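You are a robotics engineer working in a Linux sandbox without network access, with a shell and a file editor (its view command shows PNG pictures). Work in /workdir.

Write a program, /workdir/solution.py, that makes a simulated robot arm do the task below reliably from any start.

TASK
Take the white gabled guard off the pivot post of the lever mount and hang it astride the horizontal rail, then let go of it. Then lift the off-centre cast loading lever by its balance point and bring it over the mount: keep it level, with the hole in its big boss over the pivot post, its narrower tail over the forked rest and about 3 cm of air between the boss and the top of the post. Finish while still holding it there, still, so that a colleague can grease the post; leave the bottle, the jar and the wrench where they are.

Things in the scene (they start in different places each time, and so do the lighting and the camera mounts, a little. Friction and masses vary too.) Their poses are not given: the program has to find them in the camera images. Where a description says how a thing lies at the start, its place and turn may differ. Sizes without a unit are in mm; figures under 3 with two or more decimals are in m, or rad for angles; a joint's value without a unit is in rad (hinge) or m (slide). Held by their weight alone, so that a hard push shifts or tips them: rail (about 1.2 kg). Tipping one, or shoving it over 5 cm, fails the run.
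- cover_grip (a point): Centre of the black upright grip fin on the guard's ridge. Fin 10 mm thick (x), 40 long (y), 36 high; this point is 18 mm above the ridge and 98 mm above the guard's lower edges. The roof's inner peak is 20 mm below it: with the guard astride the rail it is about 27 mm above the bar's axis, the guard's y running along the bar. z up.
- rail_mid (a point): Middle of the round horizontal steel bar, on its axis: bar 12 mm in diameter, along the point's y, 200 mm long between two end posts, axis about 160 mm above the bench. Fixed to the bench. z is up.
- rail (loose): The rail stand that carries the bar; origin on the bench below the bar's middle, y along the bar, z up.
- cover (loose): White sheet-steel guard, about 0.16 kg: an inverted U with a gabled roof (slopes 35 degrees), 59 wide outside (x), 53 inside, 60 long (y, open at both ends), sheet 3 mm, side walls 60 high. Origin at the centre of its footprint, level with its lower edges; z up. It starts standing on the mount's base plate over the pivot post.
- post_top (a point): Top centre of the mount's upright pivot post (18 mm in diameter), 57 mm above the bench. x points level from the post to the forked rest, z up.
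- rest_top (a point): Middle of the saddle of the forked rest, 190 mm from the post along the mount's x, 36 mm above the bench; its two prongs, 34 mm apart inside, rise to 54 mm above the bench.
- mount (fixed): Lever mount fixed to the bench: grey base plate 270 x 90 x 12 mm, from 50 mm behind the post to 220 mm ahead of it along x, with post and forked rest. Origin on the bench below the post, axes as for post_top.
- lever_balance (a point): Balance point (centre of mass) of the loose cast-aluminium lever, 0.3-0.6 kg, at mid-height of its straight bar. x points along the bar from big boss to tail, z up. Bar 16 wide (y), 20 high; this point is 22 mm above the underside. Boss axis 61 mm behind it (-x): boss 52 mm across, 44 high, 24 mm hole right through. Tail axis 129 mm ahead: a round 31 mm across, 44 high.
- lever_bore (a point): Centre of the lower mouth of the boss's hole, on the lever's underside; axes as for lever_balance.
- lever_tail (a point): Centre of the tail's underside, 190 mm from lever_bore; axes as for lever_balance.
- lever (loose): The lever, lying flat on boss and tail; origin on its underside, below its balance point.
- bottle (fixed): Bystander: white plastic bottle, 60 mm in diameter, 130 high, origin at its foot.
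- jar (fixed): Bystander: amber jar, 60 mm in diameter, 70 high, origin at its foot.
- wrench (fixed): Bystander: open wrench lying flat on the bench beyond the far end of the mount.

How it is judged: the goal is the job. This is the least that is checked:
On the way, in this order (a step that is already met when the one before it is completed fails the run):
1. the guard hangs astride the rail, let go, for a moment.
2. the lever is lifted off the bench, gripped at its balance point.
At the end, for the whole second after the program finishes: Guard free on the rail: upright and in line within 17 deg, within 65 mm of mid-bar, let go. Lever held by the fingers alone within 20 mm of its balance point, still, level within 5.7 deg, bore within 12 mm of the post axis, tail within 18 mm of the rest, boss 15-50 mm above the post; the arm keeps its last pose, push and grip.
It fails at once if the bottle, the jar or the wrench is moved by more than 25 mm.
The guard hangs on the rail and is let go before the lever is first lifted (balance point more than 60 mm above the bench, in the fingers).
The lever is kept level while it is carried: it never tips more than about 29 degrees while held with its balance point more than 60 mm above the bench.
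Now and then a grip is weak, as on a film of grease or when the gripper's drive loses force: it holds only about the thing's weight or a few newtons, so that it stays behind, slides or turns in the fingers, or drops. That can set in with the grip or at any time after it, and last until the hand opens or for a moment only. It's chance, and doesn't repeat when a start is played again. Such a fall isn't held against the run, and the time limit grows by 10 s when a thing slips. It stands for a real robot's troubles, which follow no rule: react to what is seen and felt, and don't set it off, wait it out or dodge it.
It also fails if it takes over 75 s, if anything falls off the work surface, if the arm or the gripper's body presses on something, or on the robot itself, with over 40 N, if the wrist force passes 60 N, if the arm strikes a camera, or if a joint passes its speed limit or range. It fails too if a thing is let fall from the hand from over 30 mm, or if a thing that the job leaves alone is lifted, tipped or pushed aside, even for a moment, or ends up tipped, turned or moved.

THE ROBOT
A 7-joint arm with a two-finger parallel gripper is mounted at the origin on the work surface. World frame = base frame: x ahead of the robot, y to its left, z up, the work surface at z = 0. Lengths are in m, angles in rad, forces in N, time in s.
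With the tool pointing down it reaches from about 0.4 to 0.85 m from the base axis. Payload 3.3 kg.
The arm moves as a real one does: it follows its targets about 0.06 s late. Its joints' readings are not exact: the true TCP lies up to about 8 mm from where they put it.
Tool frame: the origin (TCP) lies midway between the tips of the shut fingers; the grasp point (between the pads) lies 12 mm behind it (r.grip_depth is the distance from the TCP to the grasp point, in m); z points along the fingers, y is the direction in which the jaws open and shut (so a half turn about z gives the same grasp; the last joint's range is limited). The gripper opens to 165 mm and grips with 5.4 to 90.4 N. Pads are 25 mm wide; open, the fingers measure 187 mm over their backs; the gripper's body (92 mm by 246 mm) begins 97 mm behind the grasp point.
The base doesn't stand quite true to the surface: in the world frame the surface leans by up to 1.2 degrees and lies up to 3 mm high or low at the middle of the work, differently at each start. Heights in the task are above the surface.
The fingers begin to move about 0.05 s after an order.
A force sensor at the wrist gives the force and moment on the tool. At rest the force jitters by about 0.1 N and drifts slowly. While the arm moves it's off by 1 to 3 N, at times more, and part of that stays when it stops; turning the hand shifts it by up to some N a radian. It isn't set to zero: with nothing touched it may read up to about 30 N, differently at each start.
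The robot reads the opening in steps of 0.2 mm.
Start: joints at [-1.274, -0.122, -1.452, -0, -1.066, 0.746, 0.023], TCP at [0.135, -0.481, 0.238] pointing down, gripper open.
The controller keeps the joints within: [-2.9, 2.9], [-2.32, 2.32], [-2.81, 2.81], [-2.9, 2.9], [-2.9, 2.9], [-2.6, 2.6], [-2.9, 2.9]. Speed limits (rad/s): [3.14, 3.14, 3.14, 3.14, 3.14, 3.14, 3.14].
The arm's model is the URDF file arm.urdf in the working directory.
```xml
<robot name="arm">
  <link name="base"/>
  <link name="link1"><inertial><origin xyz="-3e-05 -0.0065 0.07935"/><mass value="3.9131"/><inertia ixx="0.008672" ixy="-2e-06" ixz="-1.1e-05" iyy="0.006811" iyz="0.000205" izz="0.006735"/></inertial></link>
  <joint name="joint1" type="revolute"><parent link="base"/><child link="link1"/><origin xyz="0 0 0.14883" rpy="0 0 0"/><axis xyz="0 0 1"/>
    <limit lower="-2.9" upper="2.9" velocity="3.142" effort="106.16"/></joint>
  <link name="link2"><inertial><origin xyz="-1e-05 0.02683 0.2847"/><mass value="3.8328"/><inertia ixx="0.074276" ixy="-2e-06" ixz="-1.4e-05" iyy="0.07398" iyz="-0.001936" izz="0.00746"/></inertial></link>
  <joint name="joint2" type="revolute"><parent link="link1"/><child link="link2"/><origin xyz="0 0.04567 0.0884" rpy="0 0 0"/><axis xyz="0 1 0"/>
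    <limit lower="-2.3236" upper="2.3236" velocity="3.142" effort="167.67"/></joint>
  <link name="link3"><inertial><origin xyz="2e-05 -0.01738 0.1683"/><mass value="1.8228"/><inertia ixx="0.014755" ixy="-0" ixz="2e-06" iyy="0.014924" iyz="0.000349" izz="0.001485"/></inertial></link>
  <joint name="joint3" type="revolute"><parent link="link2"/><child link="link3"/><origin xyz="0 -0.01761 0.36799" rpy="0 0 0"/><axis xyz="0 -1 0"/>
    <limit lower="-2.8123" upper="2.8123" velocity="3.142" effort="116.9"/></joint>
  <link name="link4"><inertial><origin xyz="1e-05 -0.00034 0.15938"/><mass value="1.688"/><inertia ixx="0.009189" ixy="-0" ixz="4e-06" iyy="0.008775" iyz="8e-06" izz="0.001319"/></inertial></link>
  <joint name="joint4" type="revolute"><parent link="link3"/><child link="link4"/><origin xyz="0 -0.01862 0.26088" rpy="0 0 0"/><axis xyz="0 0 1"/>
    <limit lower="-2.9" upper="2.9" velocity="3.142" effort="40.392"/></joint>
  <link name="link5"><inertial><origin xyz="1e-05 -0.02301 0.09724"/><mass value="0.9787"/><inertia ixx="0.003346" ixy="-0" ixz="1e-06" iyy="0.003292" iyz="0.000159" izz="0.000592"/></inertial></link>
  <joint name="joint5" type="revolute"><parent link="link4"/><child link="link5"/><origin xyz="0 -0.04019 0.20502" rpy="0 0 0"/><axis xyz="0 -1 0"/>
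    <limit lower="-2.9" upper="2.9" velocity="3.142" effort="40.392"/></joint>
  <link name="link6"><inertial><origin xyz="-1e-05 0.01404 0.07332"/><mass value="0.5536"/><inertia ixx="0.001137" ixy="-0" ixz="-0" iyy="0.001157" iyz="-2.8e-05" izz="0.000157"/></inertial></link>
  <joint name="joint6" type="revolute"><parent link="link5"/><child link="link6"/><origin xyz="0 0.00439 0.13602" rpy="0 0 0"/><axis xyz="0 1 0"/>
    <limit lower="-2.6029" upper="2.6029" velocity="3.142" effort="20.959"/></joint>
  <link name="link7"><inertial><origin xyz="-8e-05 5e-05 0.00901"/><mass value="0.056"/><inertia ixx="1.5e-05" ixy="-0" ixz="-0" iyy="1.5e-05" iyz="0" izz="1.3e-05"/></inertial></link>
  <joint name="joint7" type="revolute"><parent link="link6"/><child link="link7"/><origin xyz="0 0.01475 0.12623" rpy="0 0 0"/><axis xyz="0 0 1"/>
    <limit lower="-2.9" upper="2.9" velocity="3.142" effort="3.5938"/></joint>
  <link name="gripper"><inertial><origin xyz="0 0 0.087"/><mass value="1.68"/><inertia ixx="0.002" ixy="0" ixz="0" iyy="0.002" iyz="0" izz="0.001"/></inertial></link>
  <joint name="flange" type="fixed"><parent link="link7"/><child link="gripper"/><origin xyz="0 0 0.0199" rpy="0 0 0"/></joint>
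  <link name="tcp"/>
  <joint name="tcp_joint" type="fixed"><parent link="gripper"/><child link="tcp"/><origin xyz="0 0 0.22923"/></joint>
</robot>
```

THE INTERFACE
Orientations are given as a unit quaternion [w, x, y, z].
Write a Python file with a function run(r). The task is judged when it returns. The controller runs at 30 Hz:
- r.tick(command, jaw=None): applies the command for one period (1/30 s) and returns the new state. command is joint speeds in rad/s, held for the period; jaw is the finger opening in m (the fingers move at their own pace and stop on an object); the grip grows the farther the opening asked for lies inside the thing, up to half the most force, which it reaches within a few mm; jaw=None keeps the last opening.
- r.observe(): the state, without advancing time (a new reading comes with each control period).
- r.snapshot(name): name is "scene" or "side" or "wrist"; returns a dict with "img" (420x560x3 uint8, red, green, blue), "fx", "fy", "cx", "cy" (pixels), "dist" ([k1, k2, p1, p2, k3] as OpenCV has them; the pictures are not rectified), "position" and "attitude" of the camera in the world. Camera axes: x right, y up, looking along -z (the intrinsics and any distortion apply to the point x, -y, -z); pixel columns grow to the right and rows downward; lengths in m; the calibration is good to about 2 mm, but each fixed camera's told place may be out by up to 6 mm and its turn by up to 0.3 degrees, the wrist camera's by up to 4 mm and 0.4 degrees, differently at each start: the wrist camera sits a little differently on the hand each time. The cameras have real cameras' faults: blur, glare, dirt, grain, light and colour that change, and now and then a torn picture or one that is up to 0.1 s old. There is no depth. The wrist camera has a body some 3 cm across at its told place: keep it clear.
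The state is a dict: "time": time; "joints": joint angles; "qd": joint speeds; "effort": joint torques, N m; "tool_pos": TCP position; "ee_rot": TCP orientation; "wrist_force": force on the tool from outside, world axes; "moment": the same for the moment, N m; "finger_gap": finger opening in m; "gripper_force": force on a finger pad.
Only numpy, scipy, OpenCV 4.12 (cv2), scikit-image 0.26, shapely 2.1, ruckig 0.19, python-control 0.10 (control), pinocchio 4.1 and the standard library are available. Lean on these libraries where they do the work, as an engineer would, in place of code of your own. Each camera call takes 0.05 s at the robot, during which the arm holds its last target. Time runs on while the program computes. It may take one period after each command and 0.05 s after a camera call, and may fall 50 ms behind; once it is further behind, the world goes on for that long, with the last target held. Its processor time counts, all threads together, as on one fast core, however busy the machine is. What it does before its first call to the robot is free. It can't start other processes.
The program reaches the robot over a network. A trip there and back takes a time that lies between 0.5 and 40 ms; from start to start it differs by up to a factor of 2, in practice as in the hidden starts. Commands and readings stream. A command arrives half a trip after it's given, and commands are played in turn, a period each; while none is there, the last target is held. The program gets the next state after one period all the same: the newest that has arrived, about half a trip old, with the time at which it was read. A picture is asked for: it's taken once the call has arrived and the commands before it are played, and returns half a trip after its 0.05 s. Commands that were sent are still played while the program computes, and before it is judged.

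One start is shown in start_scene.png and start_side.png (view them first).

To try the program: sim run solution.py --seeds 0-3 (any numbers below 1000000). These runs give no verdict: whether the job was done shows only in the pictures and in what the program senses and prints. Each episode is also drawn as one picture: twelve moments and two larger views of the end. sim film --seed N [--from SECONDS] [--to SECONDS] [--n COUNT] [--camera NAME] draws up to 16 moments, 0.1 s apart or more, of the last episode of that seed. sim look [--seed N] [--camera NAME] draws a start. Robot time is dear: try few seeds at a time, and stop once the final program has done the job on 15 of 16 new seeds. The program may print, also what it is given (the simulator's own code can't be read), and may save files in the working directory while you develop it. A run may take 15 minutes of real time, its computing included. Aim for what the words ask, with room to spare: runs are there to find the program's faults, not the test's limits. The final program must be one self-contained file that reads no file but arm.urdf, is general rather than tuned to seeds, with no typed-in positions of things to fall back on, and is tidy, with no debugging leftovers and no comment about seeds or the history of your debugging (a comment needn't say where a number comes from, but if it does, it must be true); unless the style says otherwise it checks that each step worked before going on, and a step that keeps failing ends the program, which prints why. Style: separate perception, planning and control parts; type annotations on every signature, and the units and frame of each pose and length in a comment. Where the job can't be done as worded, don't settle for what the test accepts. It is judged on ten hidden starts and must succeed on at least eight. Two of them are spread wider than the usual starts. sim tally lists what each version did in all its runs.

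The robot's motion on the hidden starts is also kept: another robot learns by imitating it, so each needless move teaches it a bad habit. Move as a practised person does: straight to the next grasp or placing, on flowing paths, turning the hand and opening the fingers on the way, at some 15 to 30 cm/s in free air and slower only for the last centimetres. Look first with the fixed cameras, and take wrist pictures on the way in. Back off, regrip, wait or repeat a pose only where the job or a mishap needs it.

View /workdir/start_scene.png

View /workdir/start_side.png

```bash
cd /workdir; ls -la; sim --help; nproc; python3 -V; cat arm.urdf | head -5
```

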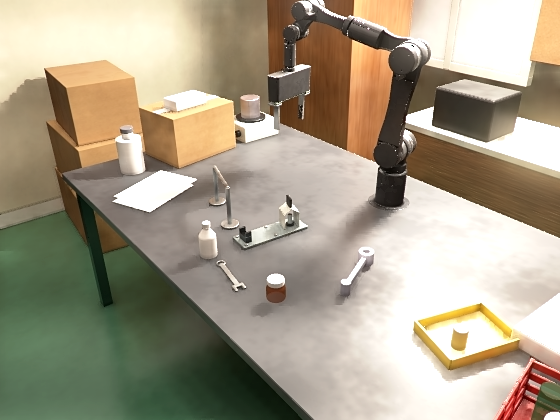

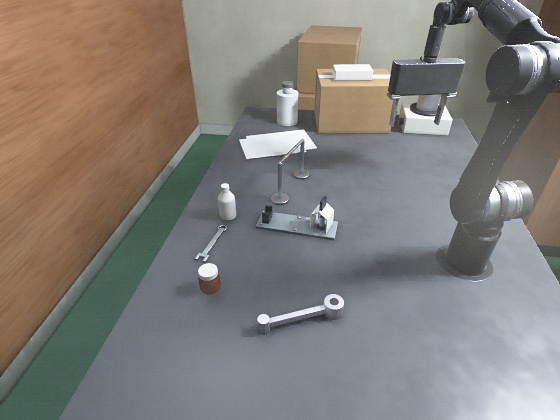

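```text
total 620
drwxr-xr-x  3 agent agent   4096 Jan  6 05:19 .
drwxr-xr-x 23 root  root    4096 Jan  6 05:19 ..
-rw-r--r--  1 agent agent   3474 Jan  1  1970 arm.urdf
drwxr-xr-x  2 agent agent   4096 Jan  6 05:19 pics
-rw-r--r--  1 agent agent 254255 Jan  1  1970 start_scene.png
-rw-r--r--  1 agent agent 359234 Jan  1  1970 start_side.png
usage: sim [-h] {run,look,film,tally} ...

positional arguments:
  {run,look,film,tally}

options:
  -h, --help            show this help message and exit
4
Python 3.13.15
<robot name="arm">
  <link name="base"/>
  <link name="link1"><inertial><origin xyz="-3e-05 -0.0065 0.07935"/><mass value="3.9131"/><inertia ixx="0.008672" ixy="-2e-06" ixz="-1.1e-05" iyy="0.006811" iyz="0.000205" izz="0.006735"/></inertial></link>
  <joint name="joint1" type="revolute"><parent link="base"/><child link="link1"/><origin xyz="0 0 0.14883" rpy="0 0 0"/><axis xyz="0 0 1"/>
    <limit lower="-2.9" upper="2.9" velocity="3.142" effort="106.16"/></joint>
```

```bash
cd /workdir; for c in run look film tally; do sim $c -h; done; ls pics; sim look --seed 1; ls pics
```

```text
usage: sim run [-h] [--seeds SEEDS] [--film] program

positional arguments:
  program

options:
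  -h, --help     show this help message and exit
  --seeds SEEDS
  --film
usage: sim look [-h] [--seed SEED] [--camera CAMERA]

options:
  -h, --help       show this help message and exit
  --seed SEED
  --camera CAMERA
usage: sim film [-h] [--seed SEED] [--from START] [--to STOP] [--n N]
                [--camera CAMERA]

options:
  -h, --help       show this help message and exit
  --seed SEED
  --from START
  --to STOP
  --n N
  --camera CAMERA
usage: sim tally [-h] [program]

positional arguments:
  program

options:
  -h, --help  show this help message and exit
picture: /workdir/pics/look_1.png
look_1.png
```

View /workdir/pics/look_1.png

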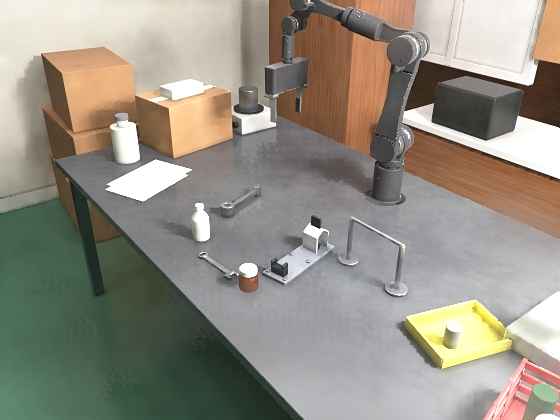

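```bash
cd /workdir; mkdir -p data dev; cat > dev/grab.py <<'E'
import pickle,time,os
def run(r):
    s=r.observe()
    d={'state':s}
    for n in ['scene','side','wrist']:
        d[n]=[r.snapshot(n) for _ in range(2)]
    print(s, [a for a in dir(r) if not a.startswith('_')], r.grip_depth)
    for n in ['scene','side','wrist']:
        print(n,{k:v for k,v in d[n][0].items() if k!='img'})
    pickle.dump(d,open('data/g_%d.pkl'%time.time_ns(),'wb'))
E
time sim run dev/grab.py --seeds 0-1; ls data pics
```

```text
seed 0: ran (1.76 s)
  peaks (forces smoothed over 0.04 s; joint_speed as a share of its limit): {'wrist_N': 0.06, 'joint_speed': 0.0}
  printed:
    {'time': 0.0, 'joints': array([-1.27207809e+00, -1.20154153e-01, -1.45441956e+00,  4.27963728e-05,
           -1.06709515e+00,  7.48261192e-01,  2.28228642e-02]), 'qd': array([-7.16793164e-04,  3.87506699e-04, -9.76301657e-04, -4.72100412e-04,
           -3.23917991e-04,  5.26597395e-04, -1.34724355e-05]), 'effort': array([ 1.91201989e-02, -2.21886162e+01,  2.65745735e+01, -1.61058973e+00,
            2.52582568e+00, -1.51534915e-02,  2.58330232e-02]), 'tool_pos': array([ 0.13534915, -0.47892165,  0.23596795]), 'ee_rot': array([-0.00324436,  0.60314588,  0.79762079,  0.00236454]), 'wrist_force': array([ 2.74664998,  5.00205556, -8.36077239]), 'moment': array([ 0.16531215, -0.17594233, -0.05320132]), 'gripper_force': 0.0, 'finger_gap': 0.16531900000000002} ['MotionError', 'grip_depth', 'observe', 'snapshot', 'tick'] 0.0115
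    scene {'fx': 530.5124999999999, 'fy': 530.5124999999999, 'cx': 276.875, 'cy': 214.3125, 'dist': array([0.0227, 0.    , 0.    , 0.    , 0.    ]), 'position': array([1.48456365, 1.2570682 , 1.03131445]), 'attitude': array([0.26656276, 0.16079842, 0.4690095 , 0.82650968])}
    side {'fx': 374.346875, 'fy': 374.346875, 'cx': 278.54625000000004, 'cy': 209.7975, 'dist': array([0., 0., 0., 0., 0.]), 'position': array([0.42273707, 0.88088838, 0.81834292]), 'attitude': array([-0.08077435, -0.03115309,  0.43811699,  0.89473935])}
    wrist {'fx': 343.84, 'fy': 342.88625, 'cx': 272.96375, 'cy': 211.69625, 'dist': array([-0.05149,  0.05464, -0.00058,  0.00043, -0.01781]), 'position': array([ 0.13984544, -0.55927719,  0.44425465]), 'attitude': array([-0.13608478,  0.01785156, -0.12441646,  0.98269161])}
seed 1: ran (1.71 s)
  peaks (forces smoothed over 0.04 s; joint_speed as a share of its limit): {'wrist_N': 0.08, 'joint_speed': 0.0}
  printed:
    {'time': 0.0, 'joints': array([-1.27371786, -0.12012995, -1.45447085,  0.00161986, -1.06706636,
            0.74579023,  0.02478036]), 'qd': array([-2.75660023e-04,  6.96541011e-04,  7.98937389e-05,  6.58250352e-04,
           -1.59952617e-04,  6.95820139e-04,  1.56125023e-04]), 'effort': array([ 2.12429080e+00, -2.23682340e+01,  2.66030973e+01, -9.09352517e-01,
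            2.51275915e+00,  4.63937040e-02,  2.49790738e-02]), 'tool_pos': array([ 0.13556509, -0.47980895,  0.23589268]), 'ee_rot': array([-0.00181347,  0.604433  ,  0.79665066,  0.00227683]), 'wrist_force': array([ 0.66835916, -4.96610681, -2.16126701]), 'moment': array([-0.05676813, -0.01236781, -0.00981356]), 'gripper_force': 0.0, 'finger_gap': 0.16531900000000002} ['MotionError', 'grip_depth', 'observe', 'snapshot', 'tick'] 0.0115
    scene {'fx': 530.5124999999999, 'fy': 530.5124999999999, 'cx': 276.875, 'cy': 214.3125, 'dist': array([0.0227, 0.    , 0.    , 0.    , 0.    ]), 'position': array([1.50301546, 1.24811865, 0.95952446]), 'attitude': array([0.26786073, 0.16852605, 0.47892326, 0.81882972])}
    side {'fx': 374.346875, 'fy': 374.346875, 'cx': 278.54625000000004, 'cy': 209.7975, 'dist': array([0., 0., 0., 0., 0.]), 'position': array([0.43561756, 0.90517168, 0.82121329]), 'attitude': array([-0.06386512, -0.03154715,  0.43896768,  0.89567483])}
    wrist {'fx': 343.84, 'fy': 342.88625, 'cx': 272.96375, 'cy': 211.69625, 'dist': array([-0.05149,  0.05464, -0.00058,  0.00043, -0.01781]), 'position': array([ 0.13935264, -0.5597985 ,  0.44437872]), 'attitude': array([-0.13458541,  0.01668295, -0.12331738,  0.9830571 ])}
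2 run
data:
g_1799212795300291204.pkl
g_1799212795879097456.pkl

pics:
look_1.png

real	0m3.342s
user	0m0.024s
sys	0m0.000s
```

```bash
cd /workdir; cat > dev/grab.py <<'E'
import pickle,time,os
def run(r):
    s=r.observe()
    d={'state':s}
    for n in ['scene','side','wrist']:
        d[n]=[r.snapshot(n) for _ in range(2 if n!='wrist' else 1)]
    pickle.dump(d,open('data/last.pkl','wb'))
E
set -- data/g_*; mv $1 data/s0.pkl; mv $2 data/s1.pkl
for s in $(seq 2 19); do sim run dev/grab.py --seeds $s | head -1; mv data/last.pkl data/s$s.pkl; done
cat > dev/mont.py <<'E'
import pickle,cv2,numpy as np
for cam,(x0,x1,y0,y1) in dict(scene=(120,480,130,370),side=(100,460,120,400)).items():
  ims=[]
  for s in range(20):
    d=pickle.load(open(f'data/s{s}.pkl','rb'))
    im=d[cam][0]['img'][y0:y1,x0:x1,::-1].copy()
    cv2.putText(im,str(s),(5,20),0,.7,(0,0,255),2); ims.append(im)
  cv2.imwrite(f'pics/m_{cam}.png',np.vstack([np.hstack(ims[i:i+5]) for i in range(0,20,5)]))
d=pickle.load(open(f'data/s0.pkl','rb'));cv2.imwrite('pics/w.png',d['wrist'][0]['img'][:,:,::-1])
E
python3 dev/mont.py
```

View /workdir/pics/m_scene.png

View /workdir/pics/m_side.png

View /workdir/pics/w.png

```text
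seed 2: ran (1.71 s)
seed 3: ran (1.69 s)
seed 4: ran (1.64 s)
seed 5: ran (1.72 s)
seed 6: ran (1.68 s)
seed 7: ran (1.71 s)
seed 8: ran (1.67 s)
seed 9: ran (1.66 s)
seed 10: ran (1.64 s)
seed 11: ran (1.68 s)
seed 12: ran (1.66 s)
seed 13: ran (1.72 s)
seed 14: ran (1.68 s)
seed 15: ran (1.67 s)
seed 16: ran (1.69 s)
seed 17: ran (1.69 s)
seed 18: ran (1.71 s)
seed 19: ran (1.69 s)
```

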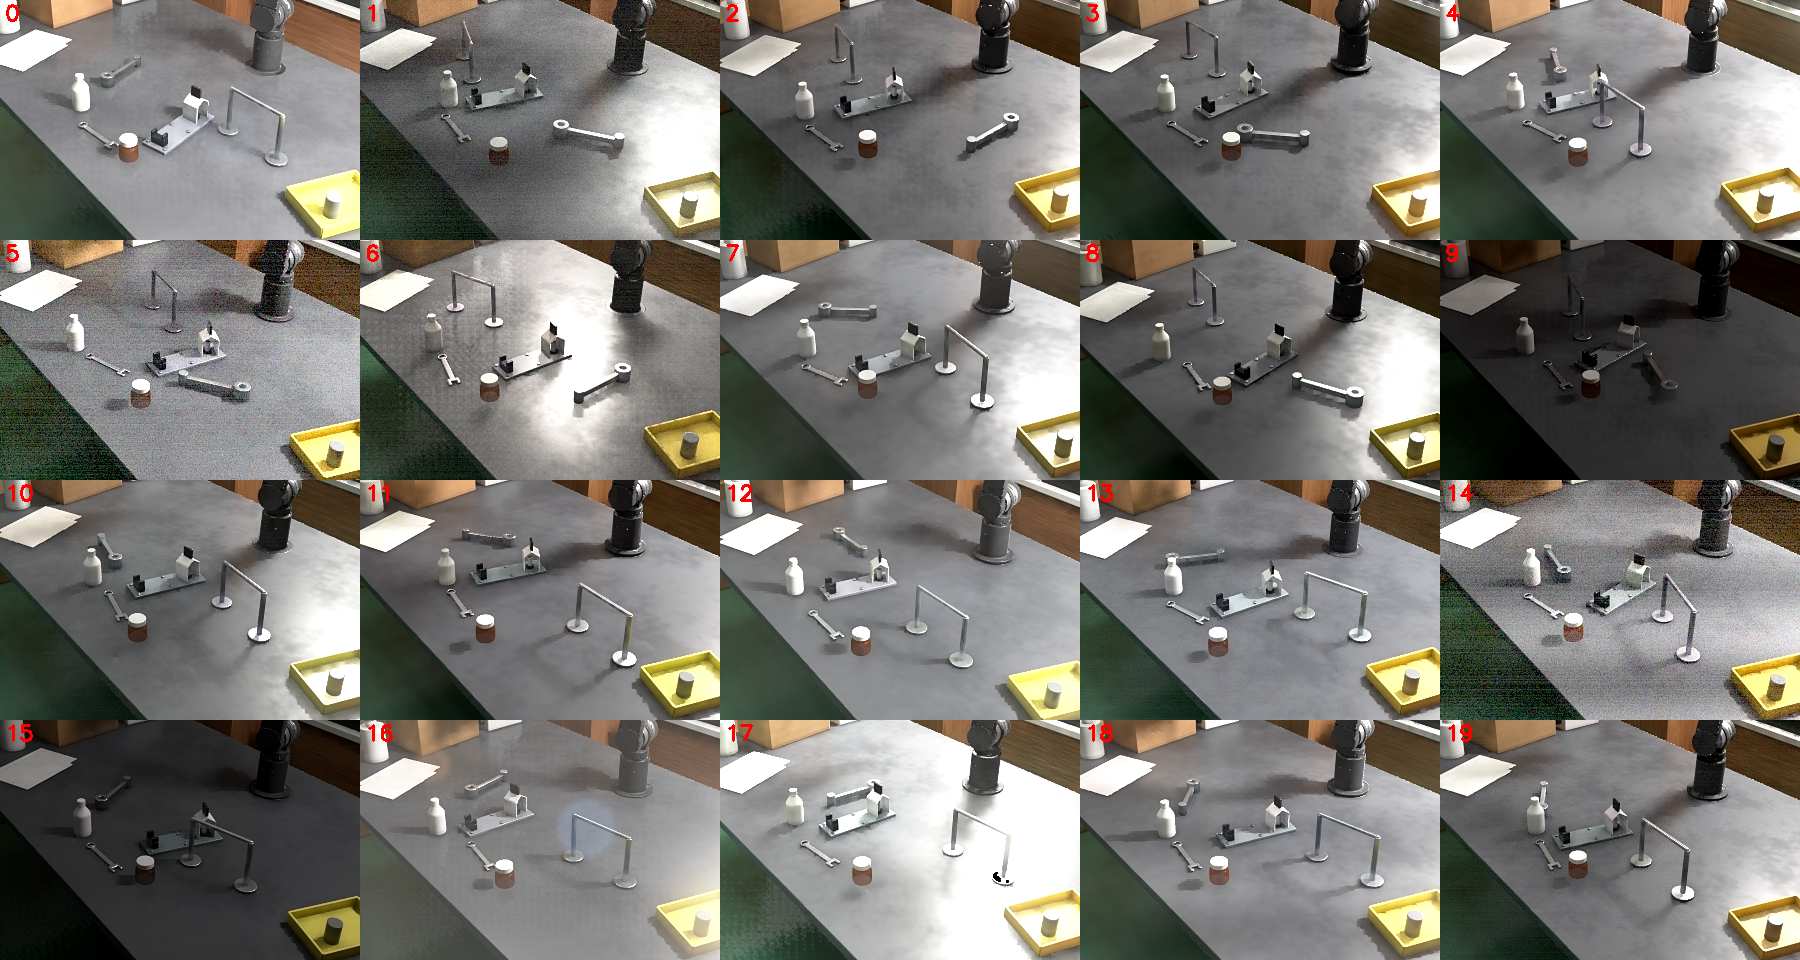

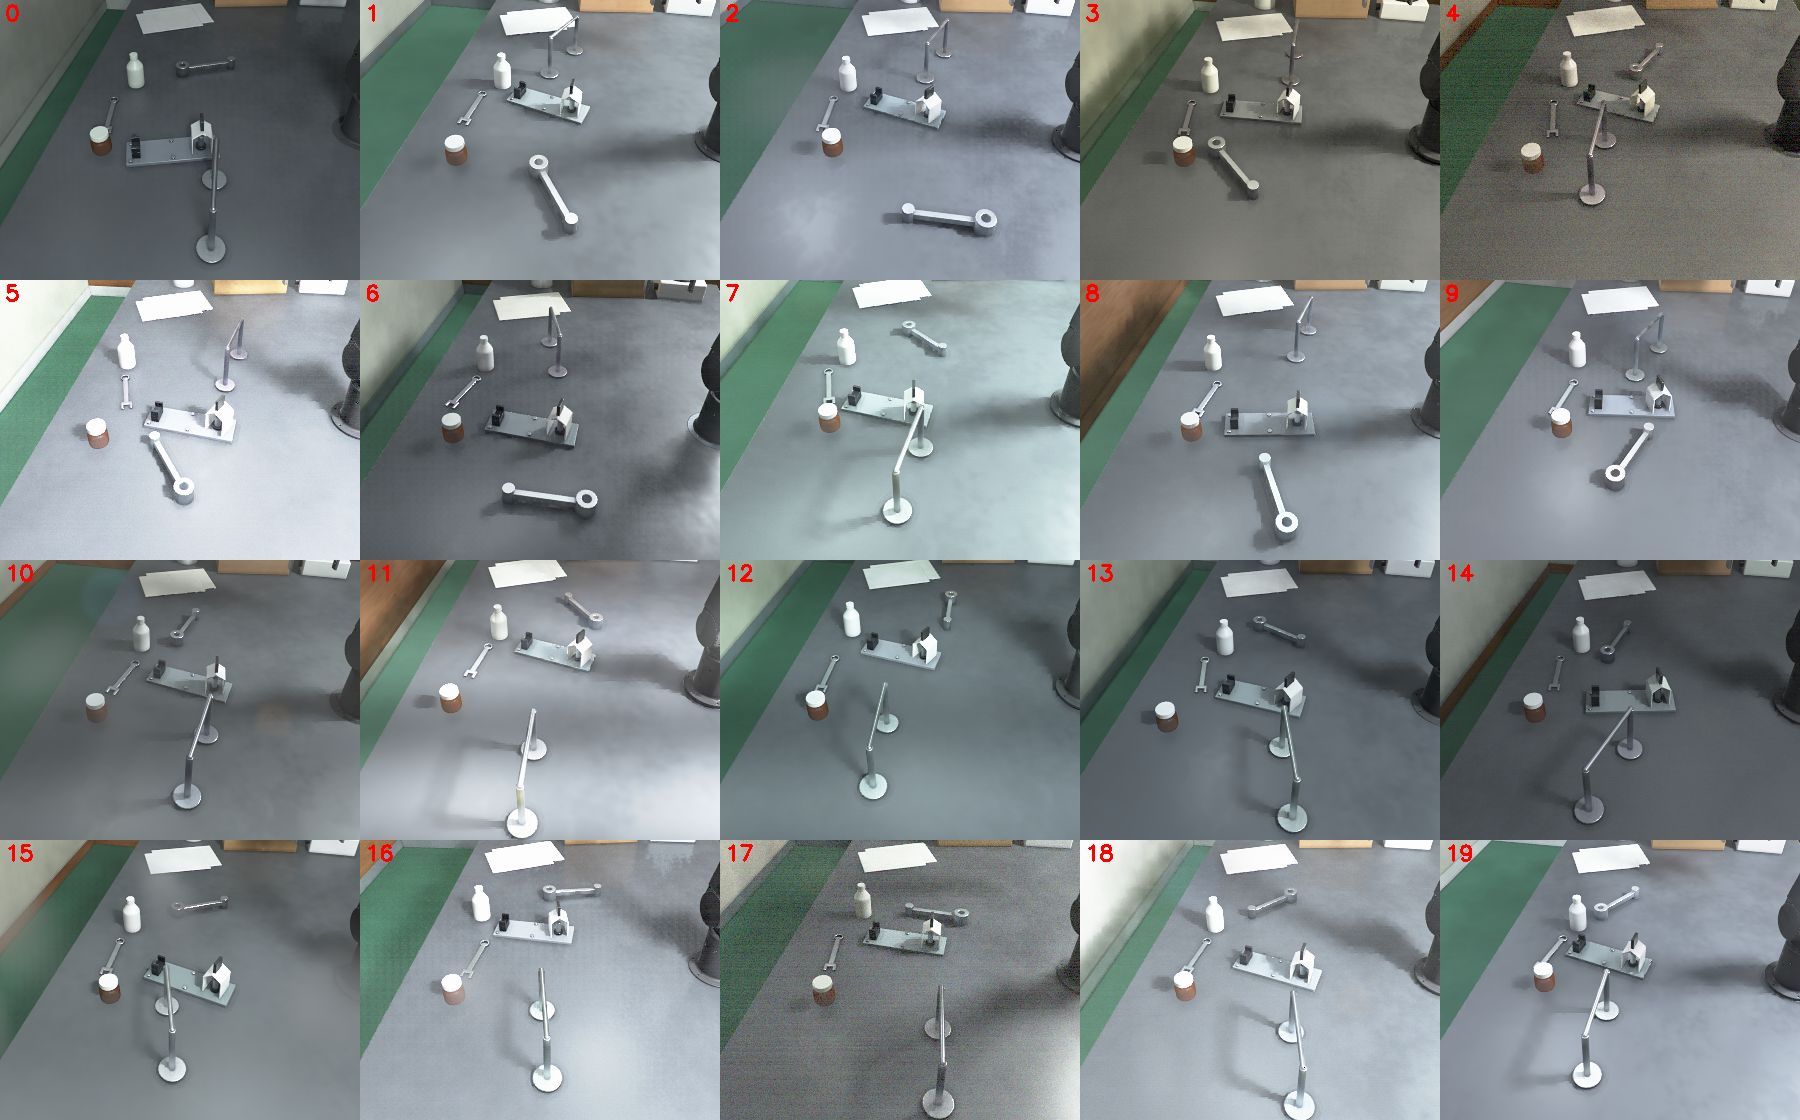

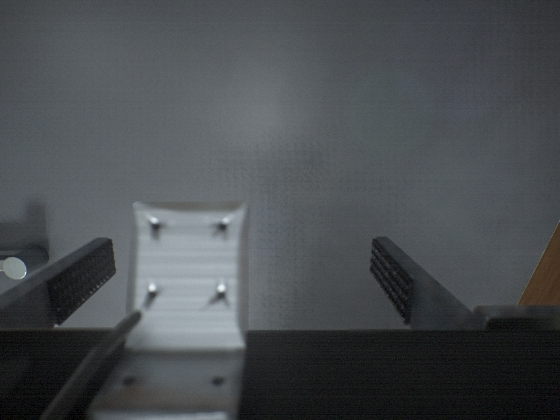

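```bash
cd /workdir; mv data/s0.pkl data/t; mv data/s1.pkl data/s0.pkl; mv data/t data/s1.pkl
cat > dev/m2.py <<'E'
import pickle,cv2,numpy as np
from scipy.spatial.transform import Rotation as R
np.set_printoptions(precision=4,suppress=True,linewidth=150)
ims=[]
for s in range(20):
    d=pickle.load(open(f'data/s{s}.pkl','rb'))
    w=d['wrist'][0];st=d['state']
    Rt=R.from_quat(st['ee_rot'],scalar_first=True);Rc=R.from_quat(w['attitude'],scalar_first=True)
    print(s,Rt.inv().apply(w['position']-st['tool_pos']),(Rt.inv()*Rc).apply([0,0,-1]),(Rt.inv()*Rc).apply([1,0,0]),d['scene'][0]['position'],d['side'][0]['position'])
    ims.append(cv2.resize(w['img'][:,:,::-1],None,fx=.65,fy=.65))
cv2.imwrite(f'pics/m.png',np.vstack([np.hstack(ims[i:i+5]) for i in range(0,20,5)]))
def z(s,c,x0,x1,y0,y1,k):
    d=pickle.load(open(f'data/s{s}.pkl','rb'));return cv2.resize(d[c][0]['img'][y0:y1,x0:x1,::-1],None,fx=k,fy=k,interpolation=cv2.INTER_CUBIC)
cv2.imwrite('pics/z.png',np.vstack([np.hstack([z(7,'scene',190,430,170,320,4),z(7,'side',170,410,190,340,4)]),np.hstack([z(8,'scene',190,430,150,300,4),z(8,'side',170,410,230,380,4)])]))
E
python3 dev/m2.py
```

View /workdir/pics/m.png

View /workdir/pics/z.png

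```text
0 [-0.0769 -0.0176 -0.2089] [ 0.2416 -0.0009  0.9704] [ 0.0005 -1.     -0.0011] [1.4846 1.2571 1.0313] [0.4227 0.8809 0.8183]
1 [-0.0769 -0.0176 -0.2089] [ 0.2415 -0.0009  0.9704] [ 0.0006 -1.     -0.001 ] [1.503  1.2481 0.9595] [0.4356 0.9052 0.8212]
2 [-0.0769 -0.0176 -0.2089] [ 0.2414 -0.0009  0.9704] [ 0.0007 -1.     -0.0011] [1.4999 1.2606 1.021 ] [0.4153 0.8964 0.8534]
3 [-0.0769 -0.0176 -0.2089] [ 0.2415 -0.0009  0.9704] [ 0.0006 -1.     -0.0011] [1.4826 1.2534 1.0254] [0.386  0.9092 0.8061]
4 [-0.0769 -0.0176 -0.2089] [ 0.2415 -0.0009  0.9704] [ 0.0007 -1.     -0.0011] [1.512  1.2878 0.9889] [0.4475 0.8801 0.836 ]
5 [-0.0769 -0.0176 -0.2089] [ 0.2416 -0.0008  0.9704] [ 0.0007 -1.     -0.001 ] [1.4909 1.2389 1.021 ] [0.4054 0.8867 0.8402]
6 [-0.0769 -0.0176 -0.2089] [ 0.2414 -0.0009  0.9704] [ 0.0006 -1.     -0.001 ] [1.5002 1.2592 1.0009] [0.4343 0.8876 0.8264]
7 [-0.0769 -0.0176 -0.2089] [ 0.2415 -0.0009  0.9704] [ 0.0006 -1.     -0.001 ] [1.4692 1.2352 1.006 ] [0.3962 0.8721 0.8404]
8 [-0.0769 -0.0176 -0.209 ] [ 0.2414 -0.0009  0.9704] [ 0.0006 -1.     -0.0011] [1.5243 1.2693 0.9665] [0.4429 0.893  0.8435]
9 [-0.0769 -0.0176 -0.2089] [ 0.2415 -0.0009  0.9704] [ 0.0007 -1.     -0.0011] [1.5049 1.2825 0.9651] [0.4467 0.9124 0.8228]
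10 [-0.0769 -0.0176 -0.209 ] [ 0.2415 -0.0009  0.9704] [ 0.0006 -1.     -0.0011] [1.5009 1.2658 0.9975] [0.4511 0.9023 0.8547]
11 [-0.0769 -0.0176 -0.209 ] [ 0.2414 -0.0008  0.9704] [ 0.0006 -1.     -0.001 ] [1.4712 1.2914 0.9959] [0.4227 0.8934 0.8387]
12 [-0.0769 -0.0176 -0.209 ] [ 0.2415 -0.0009  0.9704] [ 0.0006 -1.     -0.0011] [1.4774 1.284  1.0118] [0.3945 0.9167 0.8286]
13 [-0.0769 -0.0176 -0.2089] [ 0.2415 -0.0009  0.9704] [ 0.0006 -1.     -0.0011] [1.52   1.2641 1.0003] [0.4187 0.8918 0.843 ]
14 [-0.0769 -0.0176 -0.209 ] [ 0.2415 -0.0009  0.9704] [ 0.0006 -1.     -0.0011] [1.4938 1.2657 0.9933] [0.4061 0.8929 0.8157]
15 [-0.0769 -0.0176 -0.209 ] [ 0.2415 -0.0009  0.9704] [ 0.0006 -1.     -0.0011] [1.4826 1.2285 1.0062] [0.4142 0.8887 0.8466]
16 [-0.0769 -0.0176 -0.2089] [ 0.2415 -0.0009  0.9704] [ 0.0006 -1.     -0.001 ] [1.5115 1.2732 0.9767] [0.4423 0.8854 0.8074]
17 [-0.0769 -0.0176 -0.209 ] [ 0.2414 -0.0009  0.9704] [ 0.0006 -1.     -0.0011] [1.4926 1.2373 1.0249] [0.4141 0.869  0.8233]
18 [-0.0769 -0.0176 -0.209 ] [ 0.2415 -0.0008  0.9704] [ 0.0006 -1.     -0.001 ] [1.4801 1.2687 1.0024] [0.3969 0.8973 0.8421]
19 [-0.0769 -0.0176 -0.209 ] [ 0.2415 -0.0009  0.9704] [ 0.0006 -1.     -0.0011] [1.5016 1.2523 1.0141] [0.4109 0.8814 0.838 ]
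```

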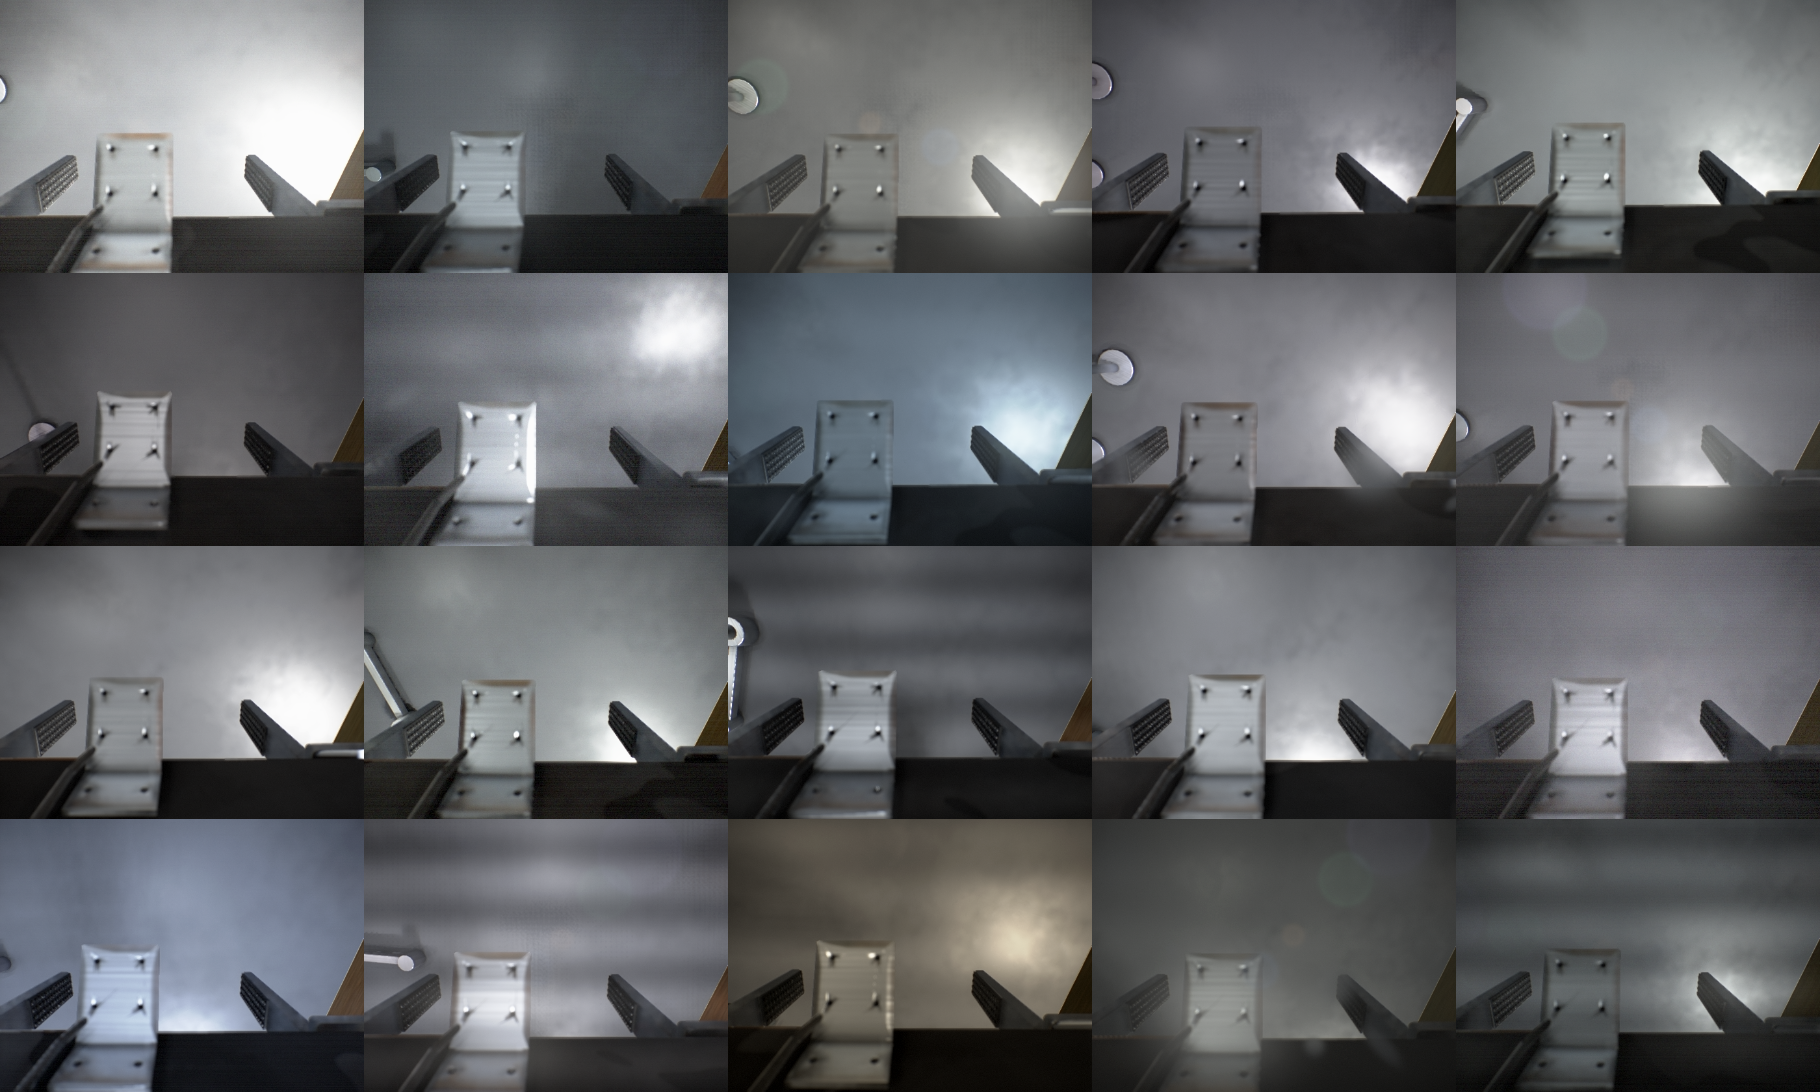

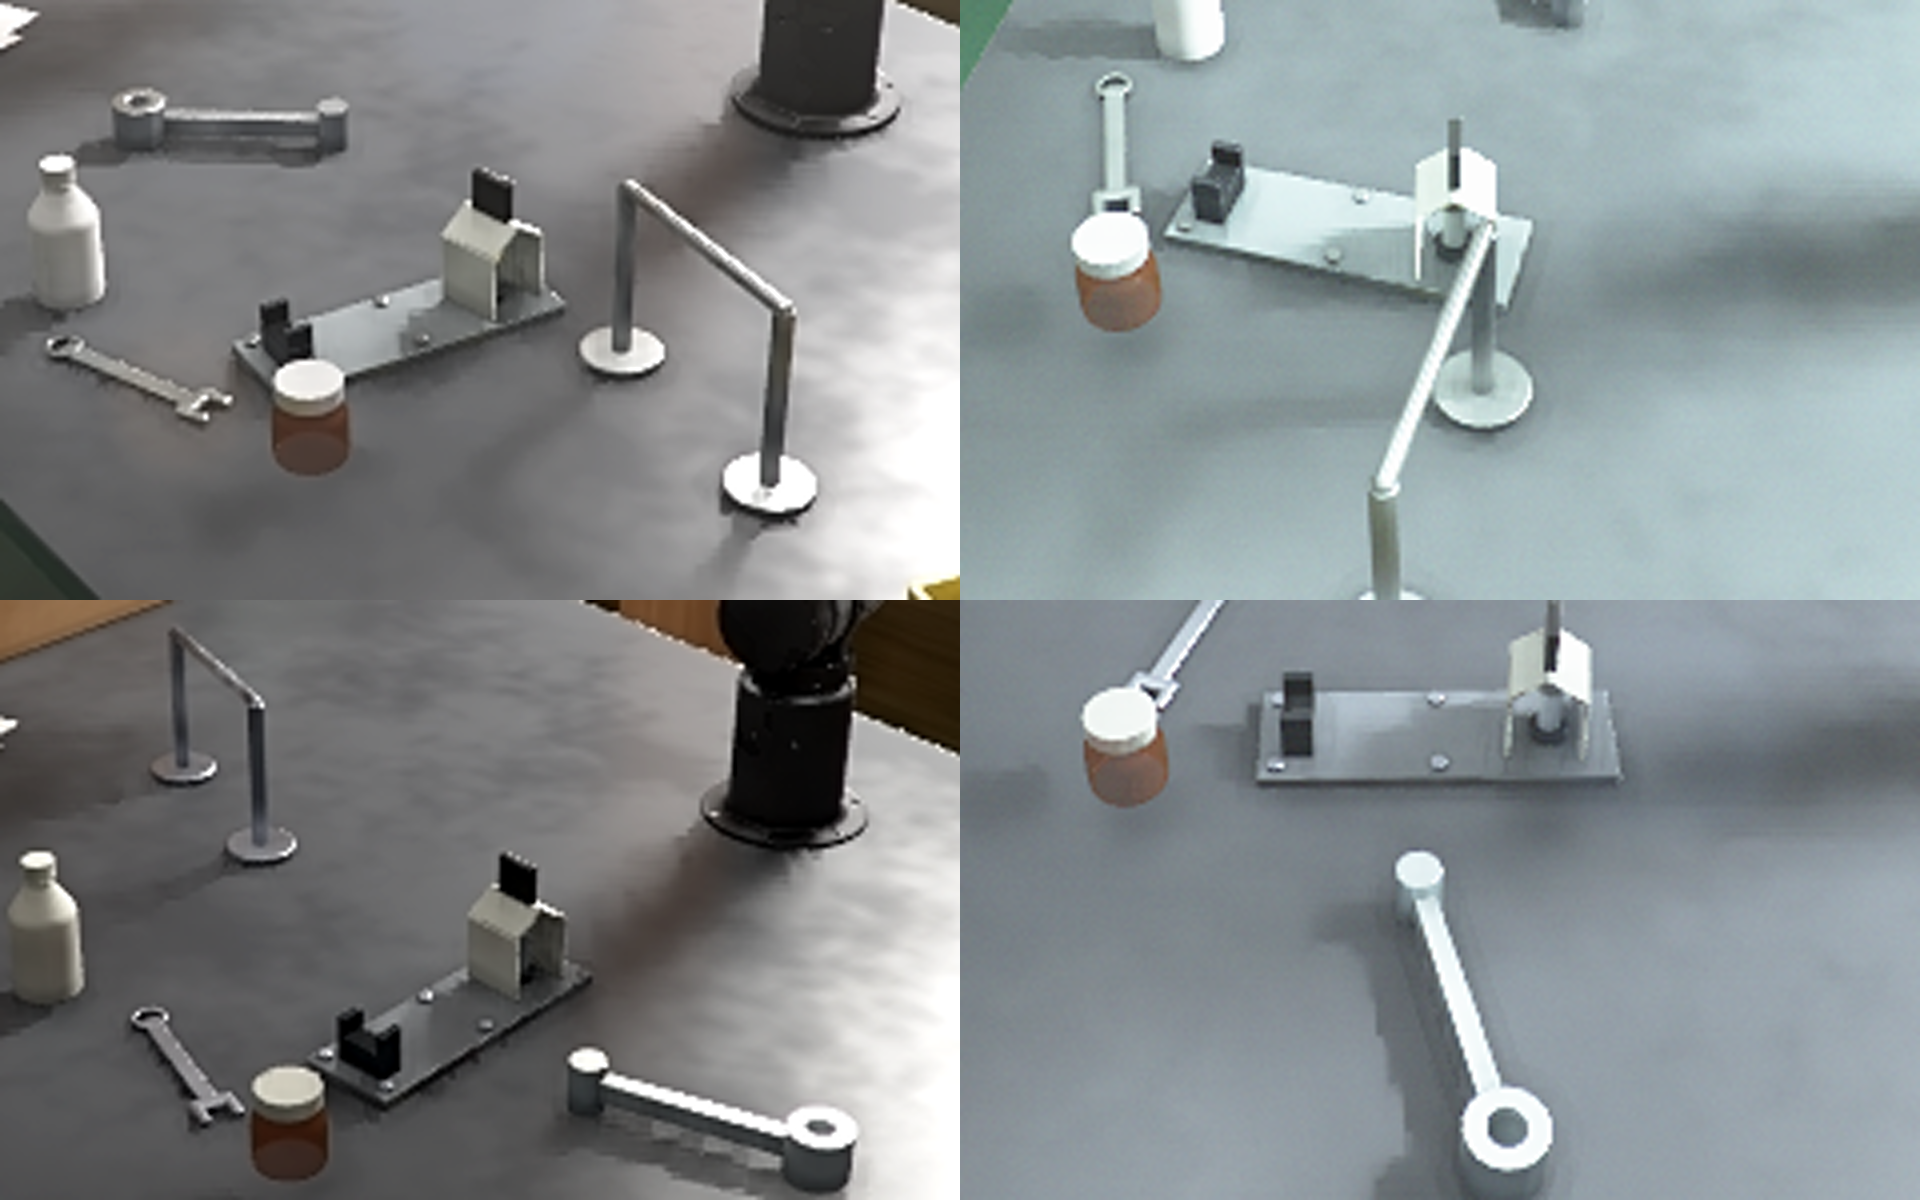

